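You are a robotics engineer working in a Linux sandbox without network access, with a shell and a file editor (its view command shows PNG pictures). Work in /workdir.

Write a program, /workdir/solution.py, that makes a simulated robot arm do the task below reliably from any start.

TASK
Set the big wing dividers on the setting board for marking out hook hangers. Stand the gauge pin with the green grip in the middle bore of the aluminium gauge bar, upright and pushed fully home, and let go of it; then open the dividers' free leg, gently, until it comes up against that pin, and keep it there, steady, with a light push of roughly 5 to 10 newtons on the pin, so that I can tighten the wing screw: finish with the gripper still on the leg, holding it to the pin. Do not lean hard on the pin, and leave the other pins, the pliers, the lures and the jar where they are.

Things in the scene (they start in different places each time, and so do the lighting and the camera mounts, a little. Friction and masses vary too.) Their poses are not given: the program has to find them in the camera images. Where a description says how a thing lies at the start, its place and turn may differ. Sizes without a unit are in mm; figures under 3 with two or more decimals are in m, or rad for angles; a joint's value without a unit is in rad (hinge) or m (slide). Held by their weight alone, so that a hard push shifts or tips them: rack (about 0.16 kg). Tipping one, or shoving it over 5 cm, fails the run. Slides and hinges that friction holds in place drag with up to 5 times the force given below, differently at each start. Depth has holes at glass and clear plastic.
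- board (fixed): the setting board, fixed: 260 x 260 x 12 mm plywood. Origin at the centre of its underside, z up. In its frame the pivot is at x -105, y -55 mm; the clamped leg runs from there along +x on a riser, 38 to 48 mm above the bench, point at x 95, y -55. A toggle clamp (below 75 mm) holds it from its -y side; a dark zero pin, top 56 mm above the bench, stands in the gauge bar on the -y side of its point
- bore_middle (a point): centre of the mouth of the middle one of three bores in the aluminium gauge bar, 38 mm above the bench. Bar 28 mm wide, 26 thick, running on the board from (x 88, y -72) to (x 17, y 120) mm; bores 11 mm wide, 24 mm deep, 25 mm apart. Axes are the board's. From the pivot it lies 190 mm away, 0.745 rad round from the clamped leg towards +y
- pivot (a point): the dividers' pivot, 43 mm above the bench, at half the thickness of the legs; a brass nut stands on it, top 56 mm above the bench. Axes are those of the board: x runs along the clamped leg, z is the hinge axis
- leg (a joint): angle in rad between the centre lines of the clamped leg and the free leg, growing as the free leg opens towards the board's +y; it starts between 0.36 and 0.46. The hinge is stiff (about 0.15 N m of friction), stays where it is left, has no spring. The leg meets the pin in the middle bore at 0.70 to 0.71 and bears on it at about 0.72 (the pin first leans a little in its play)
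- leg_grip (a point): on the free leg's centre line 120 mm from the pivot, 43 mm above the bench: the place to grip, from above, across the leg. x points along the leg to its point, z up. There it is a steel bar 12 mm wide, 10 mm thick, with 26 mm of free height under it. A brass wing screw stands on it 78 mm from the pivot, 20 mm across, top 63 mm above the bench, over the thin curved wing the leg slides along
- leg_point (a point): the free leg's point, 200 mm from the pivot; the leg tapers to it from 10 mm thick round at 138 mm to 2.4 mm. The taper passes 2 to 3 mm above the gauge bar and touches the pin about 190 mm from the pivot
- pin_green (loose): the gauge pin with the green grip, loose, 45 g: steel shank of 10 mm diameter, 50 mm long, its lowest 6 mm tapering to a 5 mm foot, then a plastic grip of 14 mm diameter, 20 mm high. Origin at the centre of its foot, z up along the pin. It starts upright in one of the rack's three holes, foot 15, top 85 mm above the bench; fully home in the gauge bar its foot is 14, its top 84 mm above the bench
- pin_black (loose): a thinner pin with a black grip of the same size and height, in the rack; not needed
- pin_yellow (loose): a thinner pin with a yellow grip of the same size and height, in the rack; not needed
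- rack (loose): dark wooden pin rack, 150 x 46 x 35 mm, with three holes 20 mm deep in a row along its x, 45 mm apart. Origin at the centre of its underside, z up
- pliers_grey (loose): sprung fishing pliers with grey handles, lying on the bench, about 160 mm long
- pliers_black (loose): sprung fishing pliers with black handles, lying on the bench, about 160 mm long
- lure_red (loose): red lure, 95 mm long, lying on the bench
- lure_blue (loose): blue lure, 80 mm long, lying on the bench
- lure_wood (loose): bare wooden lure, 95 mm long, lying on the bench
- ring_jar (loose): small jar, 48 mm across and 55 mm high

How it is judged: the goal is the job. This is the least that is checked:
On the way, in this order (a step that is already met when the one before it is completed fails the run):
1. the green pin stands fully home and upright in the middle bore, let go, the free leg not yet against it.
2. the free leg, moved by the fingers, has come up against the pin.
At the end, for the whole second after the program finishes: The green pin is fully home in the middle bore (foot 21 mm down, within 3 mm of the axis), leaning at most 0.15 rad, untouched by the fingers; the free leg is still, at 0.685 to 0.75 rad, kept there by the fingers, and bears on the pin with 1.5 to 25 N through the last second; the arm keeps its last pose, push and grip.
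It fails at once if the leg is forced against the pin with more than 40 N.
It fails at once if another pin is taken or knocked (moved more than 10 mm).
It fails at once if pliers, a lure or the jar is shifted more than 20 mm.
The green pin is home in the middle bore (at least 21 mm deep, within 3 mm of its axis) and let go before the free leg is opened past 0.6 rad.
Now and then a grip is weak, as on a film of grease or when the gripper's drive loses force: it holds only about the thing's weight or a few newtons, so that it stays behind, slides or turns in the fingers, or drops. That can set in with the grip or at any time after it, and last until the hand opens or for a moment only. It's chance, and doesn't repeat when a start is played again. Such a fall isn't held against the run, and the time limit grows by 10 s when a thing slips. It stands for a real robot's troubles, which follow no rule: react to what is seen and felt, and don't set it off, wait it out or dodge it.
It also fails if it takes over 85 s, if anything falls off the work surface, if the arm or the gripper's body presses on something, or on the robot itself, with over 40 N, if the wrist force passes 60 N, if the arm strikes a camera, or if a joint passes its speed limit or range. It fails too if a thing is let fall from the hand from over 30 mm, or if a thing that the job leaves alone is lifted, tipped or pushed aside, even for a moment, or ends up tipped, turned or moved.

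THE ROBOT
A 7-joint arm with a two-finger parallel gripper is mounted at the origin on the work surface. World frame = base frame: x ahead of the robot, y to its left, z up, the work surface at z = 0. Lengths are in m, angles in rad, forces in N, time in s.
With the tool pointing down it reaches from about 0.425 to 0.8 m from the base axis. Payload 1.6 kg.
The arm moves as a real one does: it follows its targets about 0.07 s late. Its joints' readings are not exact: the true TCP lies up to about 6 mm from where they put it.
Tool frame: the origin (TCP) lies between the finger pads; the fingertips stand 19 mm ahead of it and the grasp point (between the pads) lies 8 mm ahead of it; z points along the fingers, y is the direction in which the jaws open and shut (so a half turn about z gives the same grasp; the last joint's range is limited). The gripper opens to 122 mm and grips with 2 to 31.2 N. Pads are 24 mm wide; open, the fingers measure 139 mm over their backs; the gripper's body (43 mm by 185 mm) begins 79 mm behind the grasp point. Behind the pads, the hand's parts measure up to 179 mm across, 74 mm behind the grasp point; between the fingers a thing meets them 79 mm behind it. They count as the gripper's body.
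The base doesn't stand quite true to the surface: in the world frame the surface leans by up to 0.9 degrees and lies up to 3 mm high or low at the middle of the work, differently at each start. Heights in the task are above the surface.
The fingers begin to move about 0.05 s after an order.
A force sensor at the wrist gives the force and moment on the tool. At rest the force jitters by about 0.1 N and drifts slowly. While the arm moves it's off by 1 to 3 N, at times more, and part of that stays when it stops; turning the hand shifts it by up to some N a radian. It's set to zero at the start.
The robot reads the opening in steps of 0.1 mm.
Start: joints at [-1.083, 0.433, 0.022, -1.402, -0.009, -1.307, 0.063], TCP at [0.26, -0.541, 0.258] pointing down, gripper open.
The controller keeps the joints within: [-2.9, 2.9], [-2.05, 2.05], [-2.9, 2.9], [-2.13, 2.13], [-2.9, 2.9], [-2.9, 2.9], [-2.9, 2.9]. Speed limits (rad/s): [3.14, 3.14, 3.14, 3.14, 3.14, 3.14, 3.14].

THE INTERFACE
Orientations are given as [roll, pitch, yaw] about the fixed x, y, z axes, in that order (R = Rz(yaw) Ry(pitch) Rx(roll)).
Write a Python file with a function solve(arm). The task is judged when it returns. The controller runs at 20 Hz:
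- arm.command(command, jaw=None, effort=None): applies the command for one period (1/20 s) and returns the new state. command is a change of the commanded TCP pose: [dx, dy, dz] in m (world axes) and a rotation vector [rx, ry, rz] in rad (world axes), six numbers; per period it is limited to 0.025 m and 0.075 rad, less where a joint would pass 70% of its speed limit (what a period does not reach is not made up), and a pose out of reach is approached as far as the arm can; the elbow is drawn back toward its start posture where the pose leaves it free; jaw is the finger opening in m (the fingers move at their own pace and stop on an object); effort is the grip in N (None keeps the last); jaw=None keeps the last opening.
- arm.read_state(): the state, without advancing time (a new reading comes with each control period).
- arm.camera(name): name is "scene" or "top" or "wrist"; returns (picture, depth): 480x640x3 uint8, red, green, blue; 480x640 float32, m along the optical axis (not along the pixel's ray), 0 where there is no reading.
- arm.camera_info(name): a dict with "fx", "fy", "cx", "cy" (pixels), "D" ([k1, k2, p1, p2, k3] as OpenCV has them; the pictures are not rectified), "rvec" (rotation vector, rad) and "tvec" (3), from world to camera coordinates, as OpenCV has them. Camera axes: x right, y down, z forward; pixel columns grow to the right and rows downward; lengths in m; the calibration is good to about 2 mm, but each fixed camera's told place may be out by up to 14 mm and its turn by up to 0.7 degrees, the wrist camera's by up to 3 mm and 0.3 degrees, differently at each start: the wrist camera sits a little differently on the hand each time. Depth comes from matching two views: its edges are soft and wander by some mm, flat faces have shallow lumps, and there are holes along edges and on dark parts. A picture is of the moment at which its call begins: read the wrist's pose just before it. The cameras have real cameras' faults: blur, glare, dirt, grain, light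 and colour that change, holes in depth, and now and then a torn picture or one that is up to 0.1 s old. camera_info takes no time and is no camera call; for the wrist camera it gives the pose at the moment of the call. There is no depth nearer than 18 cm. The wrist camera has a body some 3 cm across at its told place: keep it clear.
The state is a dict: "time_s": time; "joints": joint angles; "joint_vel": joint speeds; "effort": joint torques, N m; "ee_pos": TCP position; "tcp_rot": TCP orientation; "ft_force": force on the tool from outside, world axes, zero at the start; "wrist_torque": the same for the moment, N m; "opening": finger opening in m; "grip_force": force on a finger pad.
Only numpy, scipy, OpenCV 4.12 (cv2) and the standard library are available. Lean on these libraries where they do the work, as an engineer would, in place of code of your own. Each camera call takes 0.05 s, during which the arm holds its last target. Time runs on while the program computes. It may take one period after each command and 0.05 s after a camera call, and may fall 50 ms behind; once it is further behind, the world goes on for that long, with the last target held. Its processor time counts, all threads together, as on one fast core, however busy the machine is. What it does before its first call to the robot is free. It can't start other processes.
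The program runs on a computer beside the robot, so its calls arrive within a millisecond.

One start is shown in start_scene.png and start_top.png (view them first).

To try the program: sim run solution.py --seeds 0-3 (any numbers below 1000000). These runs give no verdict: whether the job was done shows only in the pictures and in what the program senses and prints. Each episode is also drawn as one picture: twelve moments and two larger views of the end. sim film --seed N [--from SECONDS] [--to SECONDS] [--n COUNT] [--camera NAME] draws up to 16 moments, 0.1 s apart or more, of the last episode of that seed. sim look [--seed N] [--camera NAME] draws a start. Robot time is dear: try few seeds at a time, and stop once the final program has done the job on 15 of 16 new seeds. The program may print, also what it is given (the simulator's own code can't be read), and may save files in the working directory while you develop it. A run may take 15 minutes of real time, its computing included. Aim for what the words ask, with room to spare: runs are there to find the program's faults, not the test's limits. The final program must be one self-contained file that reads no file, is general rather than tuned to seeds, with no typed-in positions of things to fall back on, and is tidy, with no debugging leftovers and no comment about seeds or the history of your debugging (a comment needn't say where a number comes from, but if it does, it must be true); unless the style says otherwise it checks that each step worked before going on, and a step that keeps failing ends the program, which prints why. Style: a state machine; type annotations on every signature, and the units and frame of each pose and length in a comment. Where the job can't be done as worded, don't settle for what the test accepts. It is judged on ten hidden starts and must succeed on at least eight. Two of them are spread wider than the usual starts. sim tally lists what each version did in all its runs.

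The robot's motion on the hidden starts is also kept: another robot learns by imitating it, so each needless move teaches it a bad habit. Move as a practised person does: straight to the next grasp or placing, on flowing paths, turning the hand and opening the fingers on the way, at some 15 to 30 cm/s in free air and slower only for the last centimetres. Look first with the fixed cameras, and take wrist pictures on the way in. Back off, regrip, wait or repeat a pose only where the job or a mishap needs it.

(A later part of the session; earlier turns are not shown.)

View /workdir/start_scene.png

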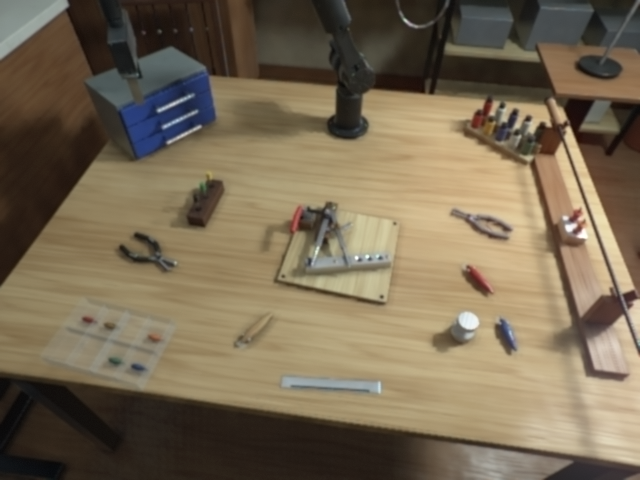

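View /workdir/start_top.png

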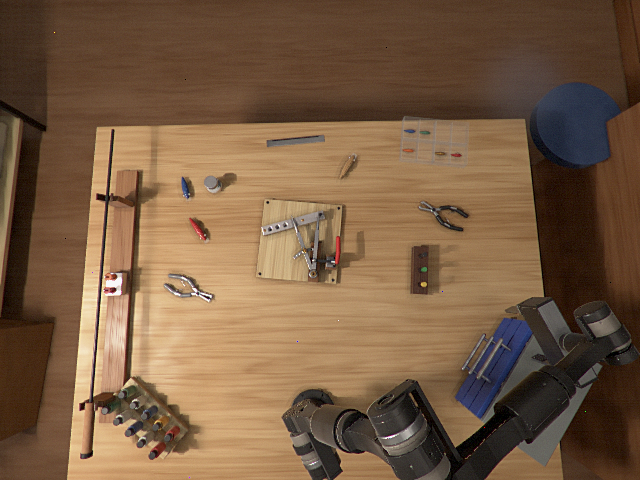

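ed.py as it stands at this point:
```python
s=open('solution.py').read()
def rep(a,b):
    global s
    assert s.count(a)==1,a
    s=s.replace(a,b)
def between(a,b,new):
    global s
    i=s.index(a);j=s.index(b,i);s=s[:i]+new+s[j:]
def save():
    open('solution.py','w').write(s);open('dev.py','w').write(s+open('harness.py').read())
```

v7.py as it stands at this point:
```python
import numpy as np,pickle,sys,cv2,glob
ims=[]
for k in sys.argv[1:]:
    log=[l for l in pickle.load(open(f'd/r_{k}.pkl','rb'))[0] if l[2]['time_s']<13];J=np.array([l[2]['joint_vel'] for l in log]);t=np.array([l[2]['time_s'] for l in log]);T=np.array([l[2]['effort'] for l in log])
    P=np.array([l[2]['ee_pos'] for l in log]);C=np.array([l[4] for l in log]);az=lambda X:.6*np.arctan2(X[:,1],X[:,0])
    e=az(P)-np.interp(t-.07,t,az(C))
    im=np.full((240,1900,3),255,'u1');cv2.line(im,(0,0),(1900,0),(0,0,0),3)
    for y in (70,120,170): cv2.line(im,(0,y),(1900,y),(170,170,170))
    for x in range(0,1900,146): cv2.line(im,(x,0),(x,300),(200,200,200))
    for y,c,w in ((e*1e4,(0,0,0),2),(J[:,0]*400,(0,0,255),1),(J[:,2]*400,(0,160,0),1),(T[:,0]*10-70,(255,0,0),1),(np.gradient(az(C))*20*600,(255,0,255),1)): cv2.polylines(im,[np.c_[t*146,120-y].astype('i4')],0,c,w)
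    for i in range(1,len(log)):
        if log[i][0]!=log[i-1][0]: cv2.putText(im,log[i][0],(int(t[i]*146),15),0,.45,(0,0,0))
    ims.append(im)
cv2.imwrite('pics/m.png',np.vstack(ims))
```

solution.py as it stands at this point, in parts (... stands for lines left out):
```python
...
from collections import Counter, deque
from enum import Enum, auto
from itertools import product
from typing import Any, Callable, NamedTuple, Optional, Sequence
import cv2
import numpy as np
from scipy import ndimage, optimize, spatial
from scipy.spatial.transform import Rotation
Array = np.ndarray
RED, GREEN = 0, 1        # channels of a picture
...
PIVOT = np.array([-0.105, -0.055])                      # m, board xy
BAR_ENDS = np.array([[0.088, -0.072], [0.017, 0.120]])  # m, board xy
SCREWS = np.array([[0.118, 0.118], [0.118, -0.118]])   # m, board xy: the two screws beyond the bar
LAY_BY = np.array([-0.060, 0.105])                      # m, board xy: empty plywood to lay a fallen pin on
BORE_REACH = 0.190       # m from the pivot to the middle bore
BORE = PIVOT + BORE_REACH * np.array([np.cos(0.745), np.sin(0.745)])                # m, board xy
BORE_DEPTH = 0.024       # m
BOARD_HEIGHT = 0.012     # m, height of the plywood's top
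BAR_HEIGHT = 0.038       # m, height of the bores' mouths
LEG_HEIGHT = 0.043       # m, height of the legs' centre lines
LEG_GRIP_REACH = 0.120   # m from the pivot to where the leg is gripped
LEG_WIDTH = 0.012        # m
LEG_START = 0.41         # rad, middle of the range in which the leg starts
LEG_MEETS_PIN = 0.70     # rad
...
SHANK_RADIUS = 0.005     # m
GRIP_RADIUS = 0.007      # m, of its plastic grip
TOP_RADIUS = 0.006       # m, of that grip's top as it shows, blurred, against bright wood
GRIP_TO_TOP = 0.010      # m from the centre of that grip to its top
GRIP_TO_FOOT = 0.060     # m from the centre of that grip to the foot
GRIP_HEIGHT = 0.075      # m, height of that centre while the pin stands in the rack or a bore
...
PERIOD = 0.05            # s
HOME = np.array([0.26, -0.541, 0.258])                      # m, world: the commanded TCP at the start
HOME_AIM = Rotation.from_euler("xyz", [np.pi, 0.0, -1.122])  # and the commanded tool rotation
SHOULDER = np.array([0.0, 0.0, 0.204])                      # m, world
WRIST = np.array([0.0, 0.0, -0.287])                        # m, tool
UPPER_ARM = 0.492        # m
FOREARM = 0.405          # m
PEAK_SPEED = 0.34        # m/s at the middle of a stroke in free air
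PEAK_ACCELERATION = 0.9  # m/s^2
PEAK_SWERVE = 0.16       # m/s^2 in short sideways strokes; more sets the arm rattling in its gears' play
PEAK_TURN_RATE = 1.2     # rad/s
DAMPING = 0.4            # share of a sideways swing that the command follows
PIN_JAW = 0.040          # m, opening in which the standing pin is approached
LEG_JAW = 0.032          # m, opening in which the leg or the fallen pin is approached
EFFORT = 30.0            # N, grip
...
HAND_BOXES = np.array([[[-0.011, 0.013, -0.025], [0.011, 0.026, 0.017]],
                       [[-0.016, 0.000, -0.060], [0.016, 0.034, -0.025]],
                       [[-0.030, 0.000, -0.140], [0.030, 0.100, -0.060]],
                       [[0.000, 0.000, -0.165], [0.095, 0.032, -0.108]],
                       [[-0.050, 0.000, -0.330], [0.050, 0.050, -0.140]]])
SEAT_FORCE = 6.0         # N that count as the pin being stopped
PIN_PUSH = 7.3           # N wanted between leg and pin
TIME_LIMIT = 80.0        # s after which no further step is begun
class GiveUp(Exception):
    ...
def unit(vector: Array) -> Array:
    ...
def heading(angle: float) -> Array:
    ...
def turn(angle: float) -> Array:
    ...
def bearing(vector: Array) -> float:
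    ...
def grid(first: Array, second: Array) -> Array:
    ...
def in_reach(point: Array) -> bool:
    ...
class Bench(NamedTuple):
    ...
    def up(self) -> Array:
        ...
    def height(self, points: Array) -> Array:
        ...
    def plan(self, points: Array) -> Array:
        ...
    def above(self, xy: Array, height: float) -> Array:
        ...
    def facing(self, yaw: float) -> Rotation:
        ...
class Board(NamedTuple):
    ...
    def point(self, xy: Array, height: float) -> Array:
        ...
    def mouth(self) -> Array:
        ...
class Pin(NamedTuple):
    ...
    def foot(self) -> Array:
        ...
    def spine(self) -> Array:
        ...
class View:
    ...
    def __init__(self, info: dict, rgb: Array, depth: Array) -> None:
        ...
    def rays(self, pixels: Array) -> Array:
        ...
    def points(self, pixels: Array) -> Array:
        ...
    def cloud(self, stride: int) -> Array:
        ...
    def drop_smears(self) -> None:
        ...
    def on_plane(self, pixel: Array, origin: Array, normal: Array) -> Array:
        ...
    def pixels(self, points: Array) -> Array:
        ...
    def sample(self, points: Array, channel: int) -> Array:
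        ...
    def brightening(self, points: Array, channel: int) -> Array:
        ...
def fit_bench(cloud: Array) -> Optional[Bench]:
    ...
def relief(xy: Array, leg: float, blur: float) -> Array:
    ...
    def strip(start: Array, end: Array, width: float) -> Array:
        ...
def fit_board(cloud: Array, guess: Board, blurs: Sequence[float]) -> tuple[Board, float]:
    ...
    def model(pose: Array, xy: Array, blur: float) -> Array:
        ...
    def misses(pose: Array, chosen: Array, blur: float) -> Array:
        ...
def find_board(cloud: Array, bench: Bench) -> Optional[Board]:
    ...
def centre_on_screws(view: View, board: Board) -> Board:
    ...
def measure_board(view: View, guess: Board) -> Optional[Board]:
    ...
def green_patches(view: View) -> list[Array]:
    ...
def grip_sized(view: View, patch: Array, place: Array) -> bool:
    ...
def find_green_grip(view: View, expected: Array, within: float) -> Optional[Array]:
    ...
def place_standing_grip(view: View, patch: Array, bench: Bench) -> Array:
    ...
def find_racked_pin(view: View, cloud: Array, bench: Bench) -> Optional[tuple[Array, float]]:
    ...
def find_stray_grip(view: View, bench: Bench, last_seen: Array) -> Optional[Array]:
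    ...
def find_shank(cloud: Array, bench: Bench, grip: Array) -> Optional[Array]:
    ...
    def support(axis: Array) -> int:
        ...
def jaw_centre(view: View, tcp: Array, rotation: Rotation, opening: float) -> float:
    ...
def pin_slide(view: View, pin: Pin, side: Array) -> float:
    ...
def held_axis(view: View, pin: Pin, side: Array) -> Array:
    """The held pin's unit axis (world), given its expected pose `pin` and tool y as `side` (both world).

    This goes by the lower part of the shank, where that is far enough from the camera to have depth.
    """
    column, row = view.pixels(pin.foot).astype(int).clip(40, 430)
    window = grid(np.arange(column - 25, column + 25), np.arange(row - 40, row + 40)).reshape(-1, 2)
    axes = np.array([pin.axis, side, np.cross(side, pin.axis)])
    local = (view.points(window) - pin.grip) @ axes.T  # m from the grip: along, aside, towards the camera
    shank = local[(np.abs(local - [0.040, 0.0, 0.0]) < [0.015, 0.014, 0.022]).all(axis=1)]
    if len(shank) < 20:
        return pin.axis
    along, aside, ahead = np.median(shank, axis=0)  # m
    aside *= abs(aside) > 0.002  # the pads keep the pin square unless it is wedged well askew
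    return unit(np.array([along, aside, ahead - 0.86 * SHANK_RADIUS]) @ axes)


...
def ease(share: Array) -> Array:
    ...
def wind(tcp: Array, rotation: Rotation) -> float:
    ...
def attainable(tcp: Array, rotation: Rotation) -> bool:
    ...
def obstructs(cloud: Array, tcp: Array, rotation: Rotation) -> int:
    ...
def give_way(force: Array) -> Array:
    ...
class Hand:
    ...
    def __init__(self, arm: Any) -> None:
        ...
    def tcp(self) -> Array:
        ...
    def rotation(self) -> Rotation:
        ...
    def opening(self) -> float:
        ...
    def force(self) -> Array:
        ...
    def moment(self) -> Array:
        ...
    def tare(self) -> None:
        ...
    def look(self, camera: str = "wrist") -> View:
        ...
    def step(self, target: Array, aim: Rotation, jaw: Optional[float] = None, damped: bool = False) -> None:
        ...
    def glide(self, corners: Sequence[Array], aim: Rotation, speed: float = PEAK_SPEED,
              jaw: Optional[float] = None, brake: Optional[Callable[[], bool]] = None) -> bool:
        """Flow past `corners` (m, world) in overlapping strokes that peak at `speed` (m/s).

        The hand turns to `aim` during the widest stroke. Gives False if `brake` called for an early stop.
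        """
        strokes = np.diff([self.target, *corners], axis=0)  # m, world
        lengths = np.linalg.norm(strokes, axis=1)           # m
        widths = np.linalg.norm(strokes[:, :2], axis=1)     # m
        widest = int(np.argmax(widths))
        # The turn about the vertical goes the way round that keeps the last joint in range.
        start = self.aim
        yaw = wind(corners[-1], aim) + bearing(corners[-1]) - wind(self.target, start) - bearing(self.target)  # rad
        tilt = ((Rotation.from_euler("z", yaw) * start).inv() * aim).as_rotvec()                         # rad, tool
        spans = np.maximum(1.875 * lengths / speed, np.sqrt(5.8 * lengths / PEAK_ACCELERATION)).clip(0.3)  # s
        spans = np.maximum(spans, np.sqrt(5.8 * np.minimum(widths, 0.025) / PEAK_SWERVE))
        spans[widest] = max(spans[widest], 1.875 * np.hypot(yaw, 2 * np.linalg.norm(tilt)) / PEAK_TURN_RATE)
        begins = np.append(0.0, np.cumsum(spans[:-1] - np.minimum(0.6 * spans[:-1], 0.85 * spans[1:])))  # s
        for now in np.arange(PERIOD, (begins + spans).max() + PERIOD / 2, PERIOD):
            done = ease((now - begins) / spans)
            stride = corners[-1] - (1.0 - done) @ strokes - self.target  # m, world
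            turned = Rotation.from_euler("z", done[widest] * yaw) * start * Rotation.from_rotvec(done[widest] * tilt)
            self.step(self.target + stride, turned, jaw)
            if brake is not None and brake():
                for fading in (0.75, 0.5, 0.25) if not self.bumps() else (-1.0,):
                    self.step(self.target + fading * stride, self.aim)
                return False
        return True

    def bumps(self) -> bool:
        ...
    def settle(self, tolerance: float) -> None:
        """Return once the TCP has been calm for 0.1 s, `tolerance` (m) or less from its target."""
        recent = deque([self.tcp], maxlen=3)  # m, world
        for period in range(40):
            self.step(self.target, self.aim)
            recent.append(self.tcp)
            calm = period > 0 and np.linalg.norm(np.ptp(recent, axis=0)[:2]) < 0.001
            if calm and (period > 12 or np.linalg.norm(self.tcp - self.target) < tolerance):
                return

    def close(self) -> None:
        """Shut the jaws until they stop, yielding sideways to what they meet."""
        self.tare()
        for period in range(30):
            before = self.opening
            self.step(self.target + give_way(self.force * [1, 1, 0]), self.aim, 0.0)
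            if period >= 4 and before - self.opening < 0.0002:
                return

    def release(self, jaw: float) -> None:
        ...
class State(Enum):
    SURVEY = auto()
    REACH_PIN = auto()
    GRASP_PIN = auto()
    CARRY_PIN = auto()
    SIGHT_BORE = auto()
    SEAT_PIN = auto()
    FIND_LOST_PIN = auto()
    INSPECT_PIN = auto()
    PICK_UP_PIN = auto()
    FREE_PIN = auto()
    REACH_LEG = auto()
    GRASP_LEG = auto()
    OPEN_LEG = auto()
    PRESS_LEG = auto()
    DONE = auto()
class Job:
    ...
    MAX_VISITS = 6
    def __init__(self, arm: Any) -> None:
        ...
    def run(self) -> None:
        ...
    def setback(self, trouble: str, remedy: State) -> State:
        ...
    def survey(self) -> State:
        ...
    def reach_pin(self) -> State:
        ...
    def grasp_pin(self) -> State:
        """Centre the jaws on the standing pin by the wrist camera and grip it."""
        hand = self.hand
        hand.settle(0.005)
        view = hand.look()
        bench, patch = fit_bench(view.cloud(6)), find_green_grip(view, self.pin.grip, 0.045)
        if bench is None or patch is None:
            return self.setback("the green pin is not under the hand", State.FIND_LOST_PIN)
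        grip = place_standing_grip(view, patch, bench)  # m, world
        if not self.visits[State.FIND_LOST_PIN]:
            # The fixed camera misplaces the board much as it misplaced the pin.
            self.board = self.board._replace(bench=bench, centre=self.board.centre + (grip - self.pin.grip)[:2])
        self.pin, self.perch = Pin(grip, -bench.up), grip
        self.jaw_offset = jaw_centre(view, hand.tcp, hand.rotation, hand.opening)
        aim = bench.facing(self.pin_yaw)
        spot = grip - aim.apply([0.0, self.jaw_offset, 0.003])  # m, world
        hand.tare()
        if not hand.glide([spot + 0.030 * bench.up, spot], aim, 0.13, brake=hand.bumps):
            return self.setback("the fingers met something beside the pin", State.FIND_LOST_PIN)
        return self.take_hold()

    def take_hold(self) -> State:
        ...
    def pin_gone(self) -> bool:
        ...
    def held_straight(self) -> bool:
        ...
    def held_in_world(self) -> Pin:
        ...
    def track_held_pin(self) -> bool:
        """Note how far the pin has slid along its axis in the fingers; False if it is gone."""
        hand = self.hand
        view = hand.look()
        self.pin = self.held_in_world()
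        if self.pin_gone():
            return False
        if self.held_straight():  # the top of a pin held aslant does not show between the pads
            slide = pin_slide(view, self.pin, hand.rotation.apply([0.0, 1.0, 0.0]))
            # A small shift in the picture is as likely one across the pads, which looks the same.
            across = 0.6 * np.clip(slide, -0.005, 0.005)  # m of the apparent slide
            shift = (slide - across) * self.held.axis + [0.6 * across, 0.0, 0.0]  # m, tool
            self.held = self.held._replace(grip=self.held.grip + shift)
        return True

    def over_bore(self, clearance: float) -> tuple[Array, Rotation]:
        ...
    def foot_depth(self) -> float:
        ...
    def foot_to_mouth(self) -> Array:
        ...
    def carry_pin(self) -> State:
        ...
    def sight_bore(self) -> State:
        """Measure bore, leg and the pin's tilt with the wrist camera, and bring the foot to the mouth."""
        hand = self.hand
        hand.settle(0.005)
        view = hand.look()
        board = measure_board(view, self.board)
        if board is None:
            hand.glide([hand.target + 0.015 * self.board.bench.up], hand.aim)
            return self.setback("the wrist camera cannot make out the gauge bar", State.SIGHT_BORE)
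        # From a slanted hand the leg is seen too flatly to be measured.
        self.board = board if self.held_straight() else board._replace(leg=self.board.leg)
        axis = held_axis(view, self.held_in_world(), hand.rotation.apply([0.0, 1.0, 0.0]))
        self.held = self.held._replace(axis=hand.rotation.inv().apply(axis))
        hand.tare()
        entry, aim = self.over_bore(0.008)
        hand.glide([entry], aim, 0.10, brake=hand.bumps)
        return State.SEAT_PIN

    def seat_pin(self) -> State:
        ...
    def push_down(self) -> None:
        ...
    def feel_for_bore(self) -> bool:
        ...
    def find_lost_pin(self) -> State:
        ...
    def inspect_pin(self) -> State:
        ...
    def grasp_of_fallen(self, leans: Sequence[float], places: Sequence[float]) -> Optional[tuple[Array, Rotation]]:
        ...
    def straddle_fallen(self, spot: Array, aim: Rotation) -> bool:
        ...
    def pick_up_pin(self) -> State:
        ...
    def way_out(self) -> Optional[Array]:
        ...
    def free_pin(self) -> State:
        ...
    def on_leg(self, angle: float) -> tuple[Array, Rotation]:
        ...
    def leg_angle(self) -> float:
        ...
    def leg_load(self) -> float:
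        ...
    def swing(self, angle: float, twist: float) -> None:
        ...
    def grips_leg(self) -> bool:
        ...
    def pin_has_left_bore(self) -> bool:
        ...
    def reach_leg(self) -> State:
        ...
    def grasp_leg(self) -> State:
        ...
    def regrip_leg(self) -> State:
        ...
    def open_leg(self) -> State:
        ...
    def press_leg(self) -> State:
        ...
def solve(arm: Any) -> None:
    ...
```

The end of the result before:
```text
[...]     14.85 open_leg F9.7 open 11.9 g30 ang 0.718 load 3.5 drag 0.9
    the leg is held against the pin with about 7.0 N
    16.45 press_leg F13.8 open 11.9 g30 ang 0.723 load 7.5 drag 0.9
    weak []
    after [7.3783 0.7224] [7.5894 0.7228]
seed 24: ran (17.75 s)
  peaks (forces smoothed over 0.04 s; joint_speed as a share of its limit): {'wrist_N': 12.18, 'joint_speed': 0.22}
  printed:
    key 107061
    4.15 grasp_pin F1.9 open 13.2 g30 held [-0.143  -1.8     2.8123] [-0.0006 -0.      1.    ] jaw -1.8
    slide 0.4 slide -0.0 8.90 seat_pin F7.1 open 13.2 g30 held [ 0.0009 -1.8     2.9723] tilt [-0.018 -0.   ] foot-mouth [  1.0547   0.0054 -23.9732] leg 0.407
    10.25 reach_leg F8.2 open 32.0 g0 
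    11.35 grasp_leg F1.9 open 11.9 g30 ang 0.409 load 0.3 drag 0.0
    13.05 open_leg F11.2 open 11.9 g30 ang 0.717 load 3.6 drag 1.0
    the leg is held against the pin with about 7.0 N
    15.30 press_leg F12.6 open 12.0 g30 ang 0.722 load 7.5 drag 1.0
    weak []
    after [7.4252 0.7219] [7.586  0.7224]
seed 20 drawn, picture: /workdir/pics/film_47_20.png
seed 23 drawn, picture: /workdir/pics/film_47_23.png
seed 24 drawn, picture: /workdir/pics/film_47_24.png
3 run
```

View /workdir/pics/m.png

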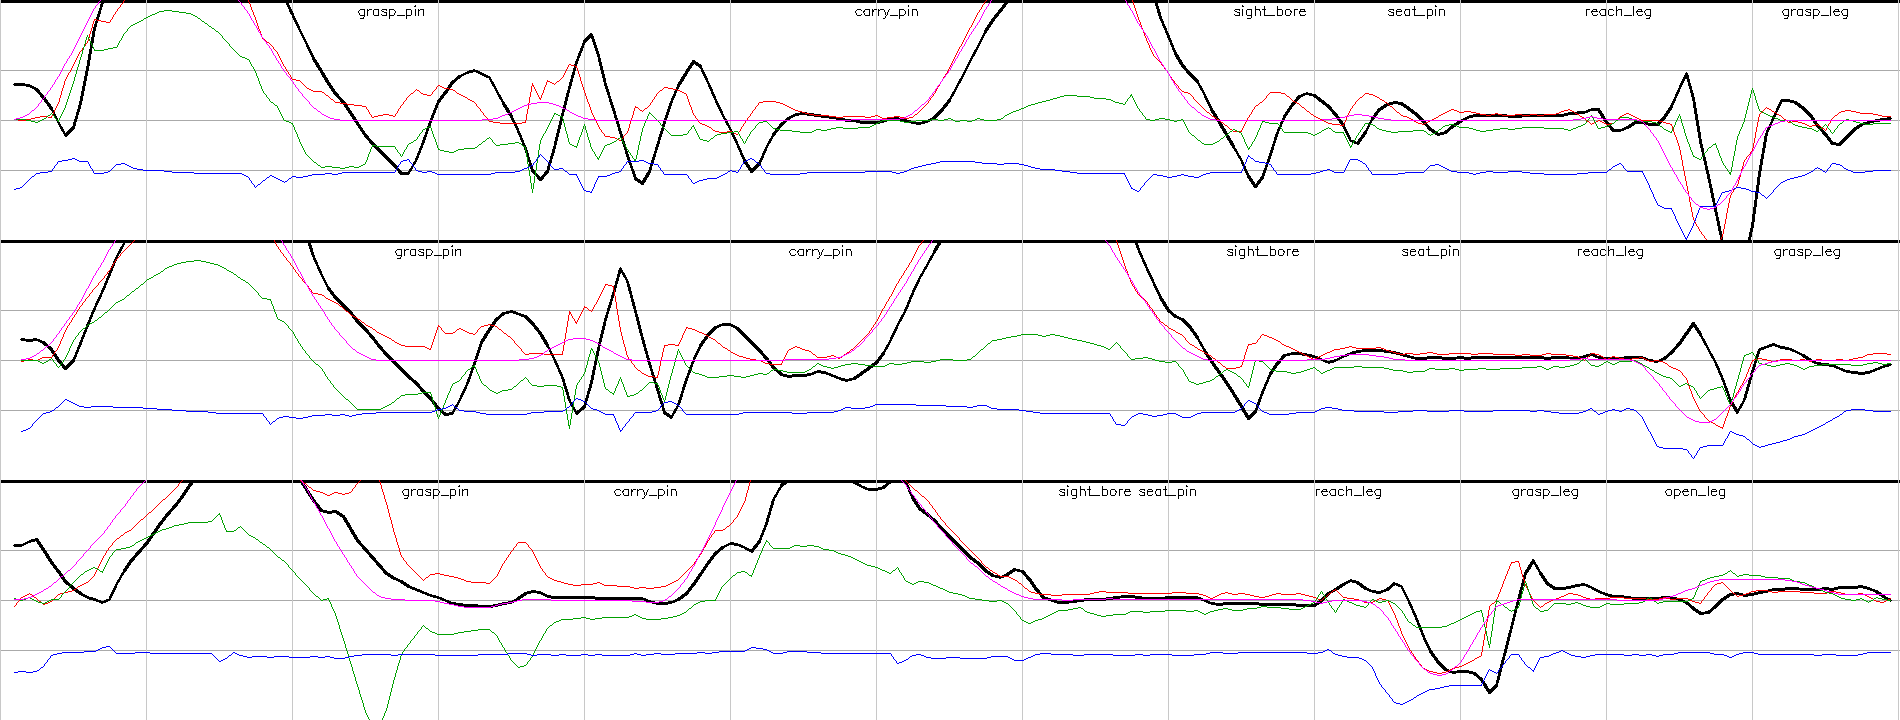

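```bash
cd /workdir; python3 - <<'E'
from ed import *
rep("self.step(self.target + stride, turned, jaw)","self.step(self.target + stride, turned, jaw, damped=True)")
rep("            self.step(self.target, self.aim)\n            recent","            self.step(self.target, self.aim, damped=True)\n            recent")
rep("self.aim, 0.0)","self.aim, 0.0, damped=True)")
rep("abs(aside) > 0.002  #","abs(aside) > 0.003  #")
between("        # From a slanted hand","        hand.tare()",'''        if self.held_straight():
            axis = held_axis(view, self.held_in_world(), hand.rotation.apply([0.0, 1.0, 0.0]))
            self.board, self.held = board, self.held._replace(axis=hand.rotation.inv().apply(axis))
        else:  # a slanted hand sees neither shank nor leg well enough to measure them
            self.board = board._replace(leg=self.board.leg)
''')
save()
E
sim run dev.py --seeds 20,23,4 | grep -v picture; python3 v7.py 568327 448322 205729
```

View /workdir/pics/m.png

```text
seed 20: ran (17.95 s)
  peaks (forces smoothed over 0.04 s; joint_speed as a share of its limit): {'wrist_N': 12.66, 'joint_speed': 0.15}
  printed:
    key 568327
    4.60 grasp_pin F2.0 open 13.1 g30 held [0.1475 0.8    2.228 ] [-0.0011 -0.      1.    ] jaw 0.8
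    slide 0.4 slide -0.0 9.65 seat_pin F7.3 open 13.1 g30 held [0.2913 0.8    2.388 ] tilt [0.0041 0.    ] foot-mouth [  0.4517   0.0394 -24.2852] leg 0.395
    11.00 reach_leg F8.1 open 32.0 g0 
    12.10 grasp_leg F2.2 open 11.9 g30 ang 0.403 load 0.3 drag 0.0
    13.80 open_leg F11.5 open 11.9 g30 ang 0.718 load 4.2 drag 1.5
    the leg is held against the pin with about 7.5 N
    15.50 press_leg F12.6 open 11.9 g30 ang 0.723 load 8.2 drag 1.5
    weak []
    after [8.2675 0.7225] [8.4595 0.7228]
seed 23: ran (18.75 s)
  peaks (forces smoothed over 0.04 s; joint_speed as a share of its limit): {'wrist_N': 13.56, 'joint_speed': 0.37}
  printed:
    key 448322
    4.90 grasp_pin F1.5 open 13.2 g30 held [1.1267 1.     2.0918] [ 0.0001 -0.      1.    ] jaw 1.0
    slide 0.8 slide -0.0 10.45 seat_pin F7.3 open 13.2 g30 held [1.4147 1.     2.4118] tilt [-0.0021  0.    ] foot-mouth [  0.4176   0.185  -24.461 ] leg 0.419
    11.80 reach_leg F8.4 open 32.0 g0 
    12.90 grasp_leg F1.5 open 11.9 g30 ang 0.419 load 0.4 drag 0.0
    14.65 open_leg F10.1 open 11.9 g30 ang 0.717 load 3.5 drag 0.8
    the leg is held against the pin with about 7.1 N
    16.30 press_leg F13.4 open 11.9 g30 ang 0.722 load 7.5 drag 0.8
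    weak []
    after [7.4612 0.7218] [7.647  0.7222]
seed 4: ran (17.3 s)
  peaks (forces smoothed over 0.04 s; joint_speed as a share of its limit): {'wrist_N': 13.68, 'joint_speed': 0.3}
  printed:
    key 205729
    5.35 grasp_pin F1.5 open 13.1 g30 held [0.5063 0.7    2.4403] [0.0002 0.     1.    ] jaw 0.7
    slide 1.6 slide -0.0 9.65 seat_pin F7.1 open 13.1 g30 held [1.0824 0.7    3.0803] tilt [0.0132 0.    ] foot-mouth [  0.1256   0.1765 -24.7068] leg 0.409
    11.00 reach_leg F7.7 open 32.0 g0 
    12.10 grasp_leg F1.7 open 11.9 g30 ang 0.419 load 0.9 drag 0.0
    14.10 open_leg F10.3 open 12.0 g30 ang 0.723 load 4.0 drag 0.9
    the leg is held against the pin with about 7.4 N
    14.85 press_leg F13.3 open 12.0 g31 ang 0.727 load 7.8 drag 0.9
    weak []
    after [7.6139 0.7268] [7.8774 0.7272]
3 run
```

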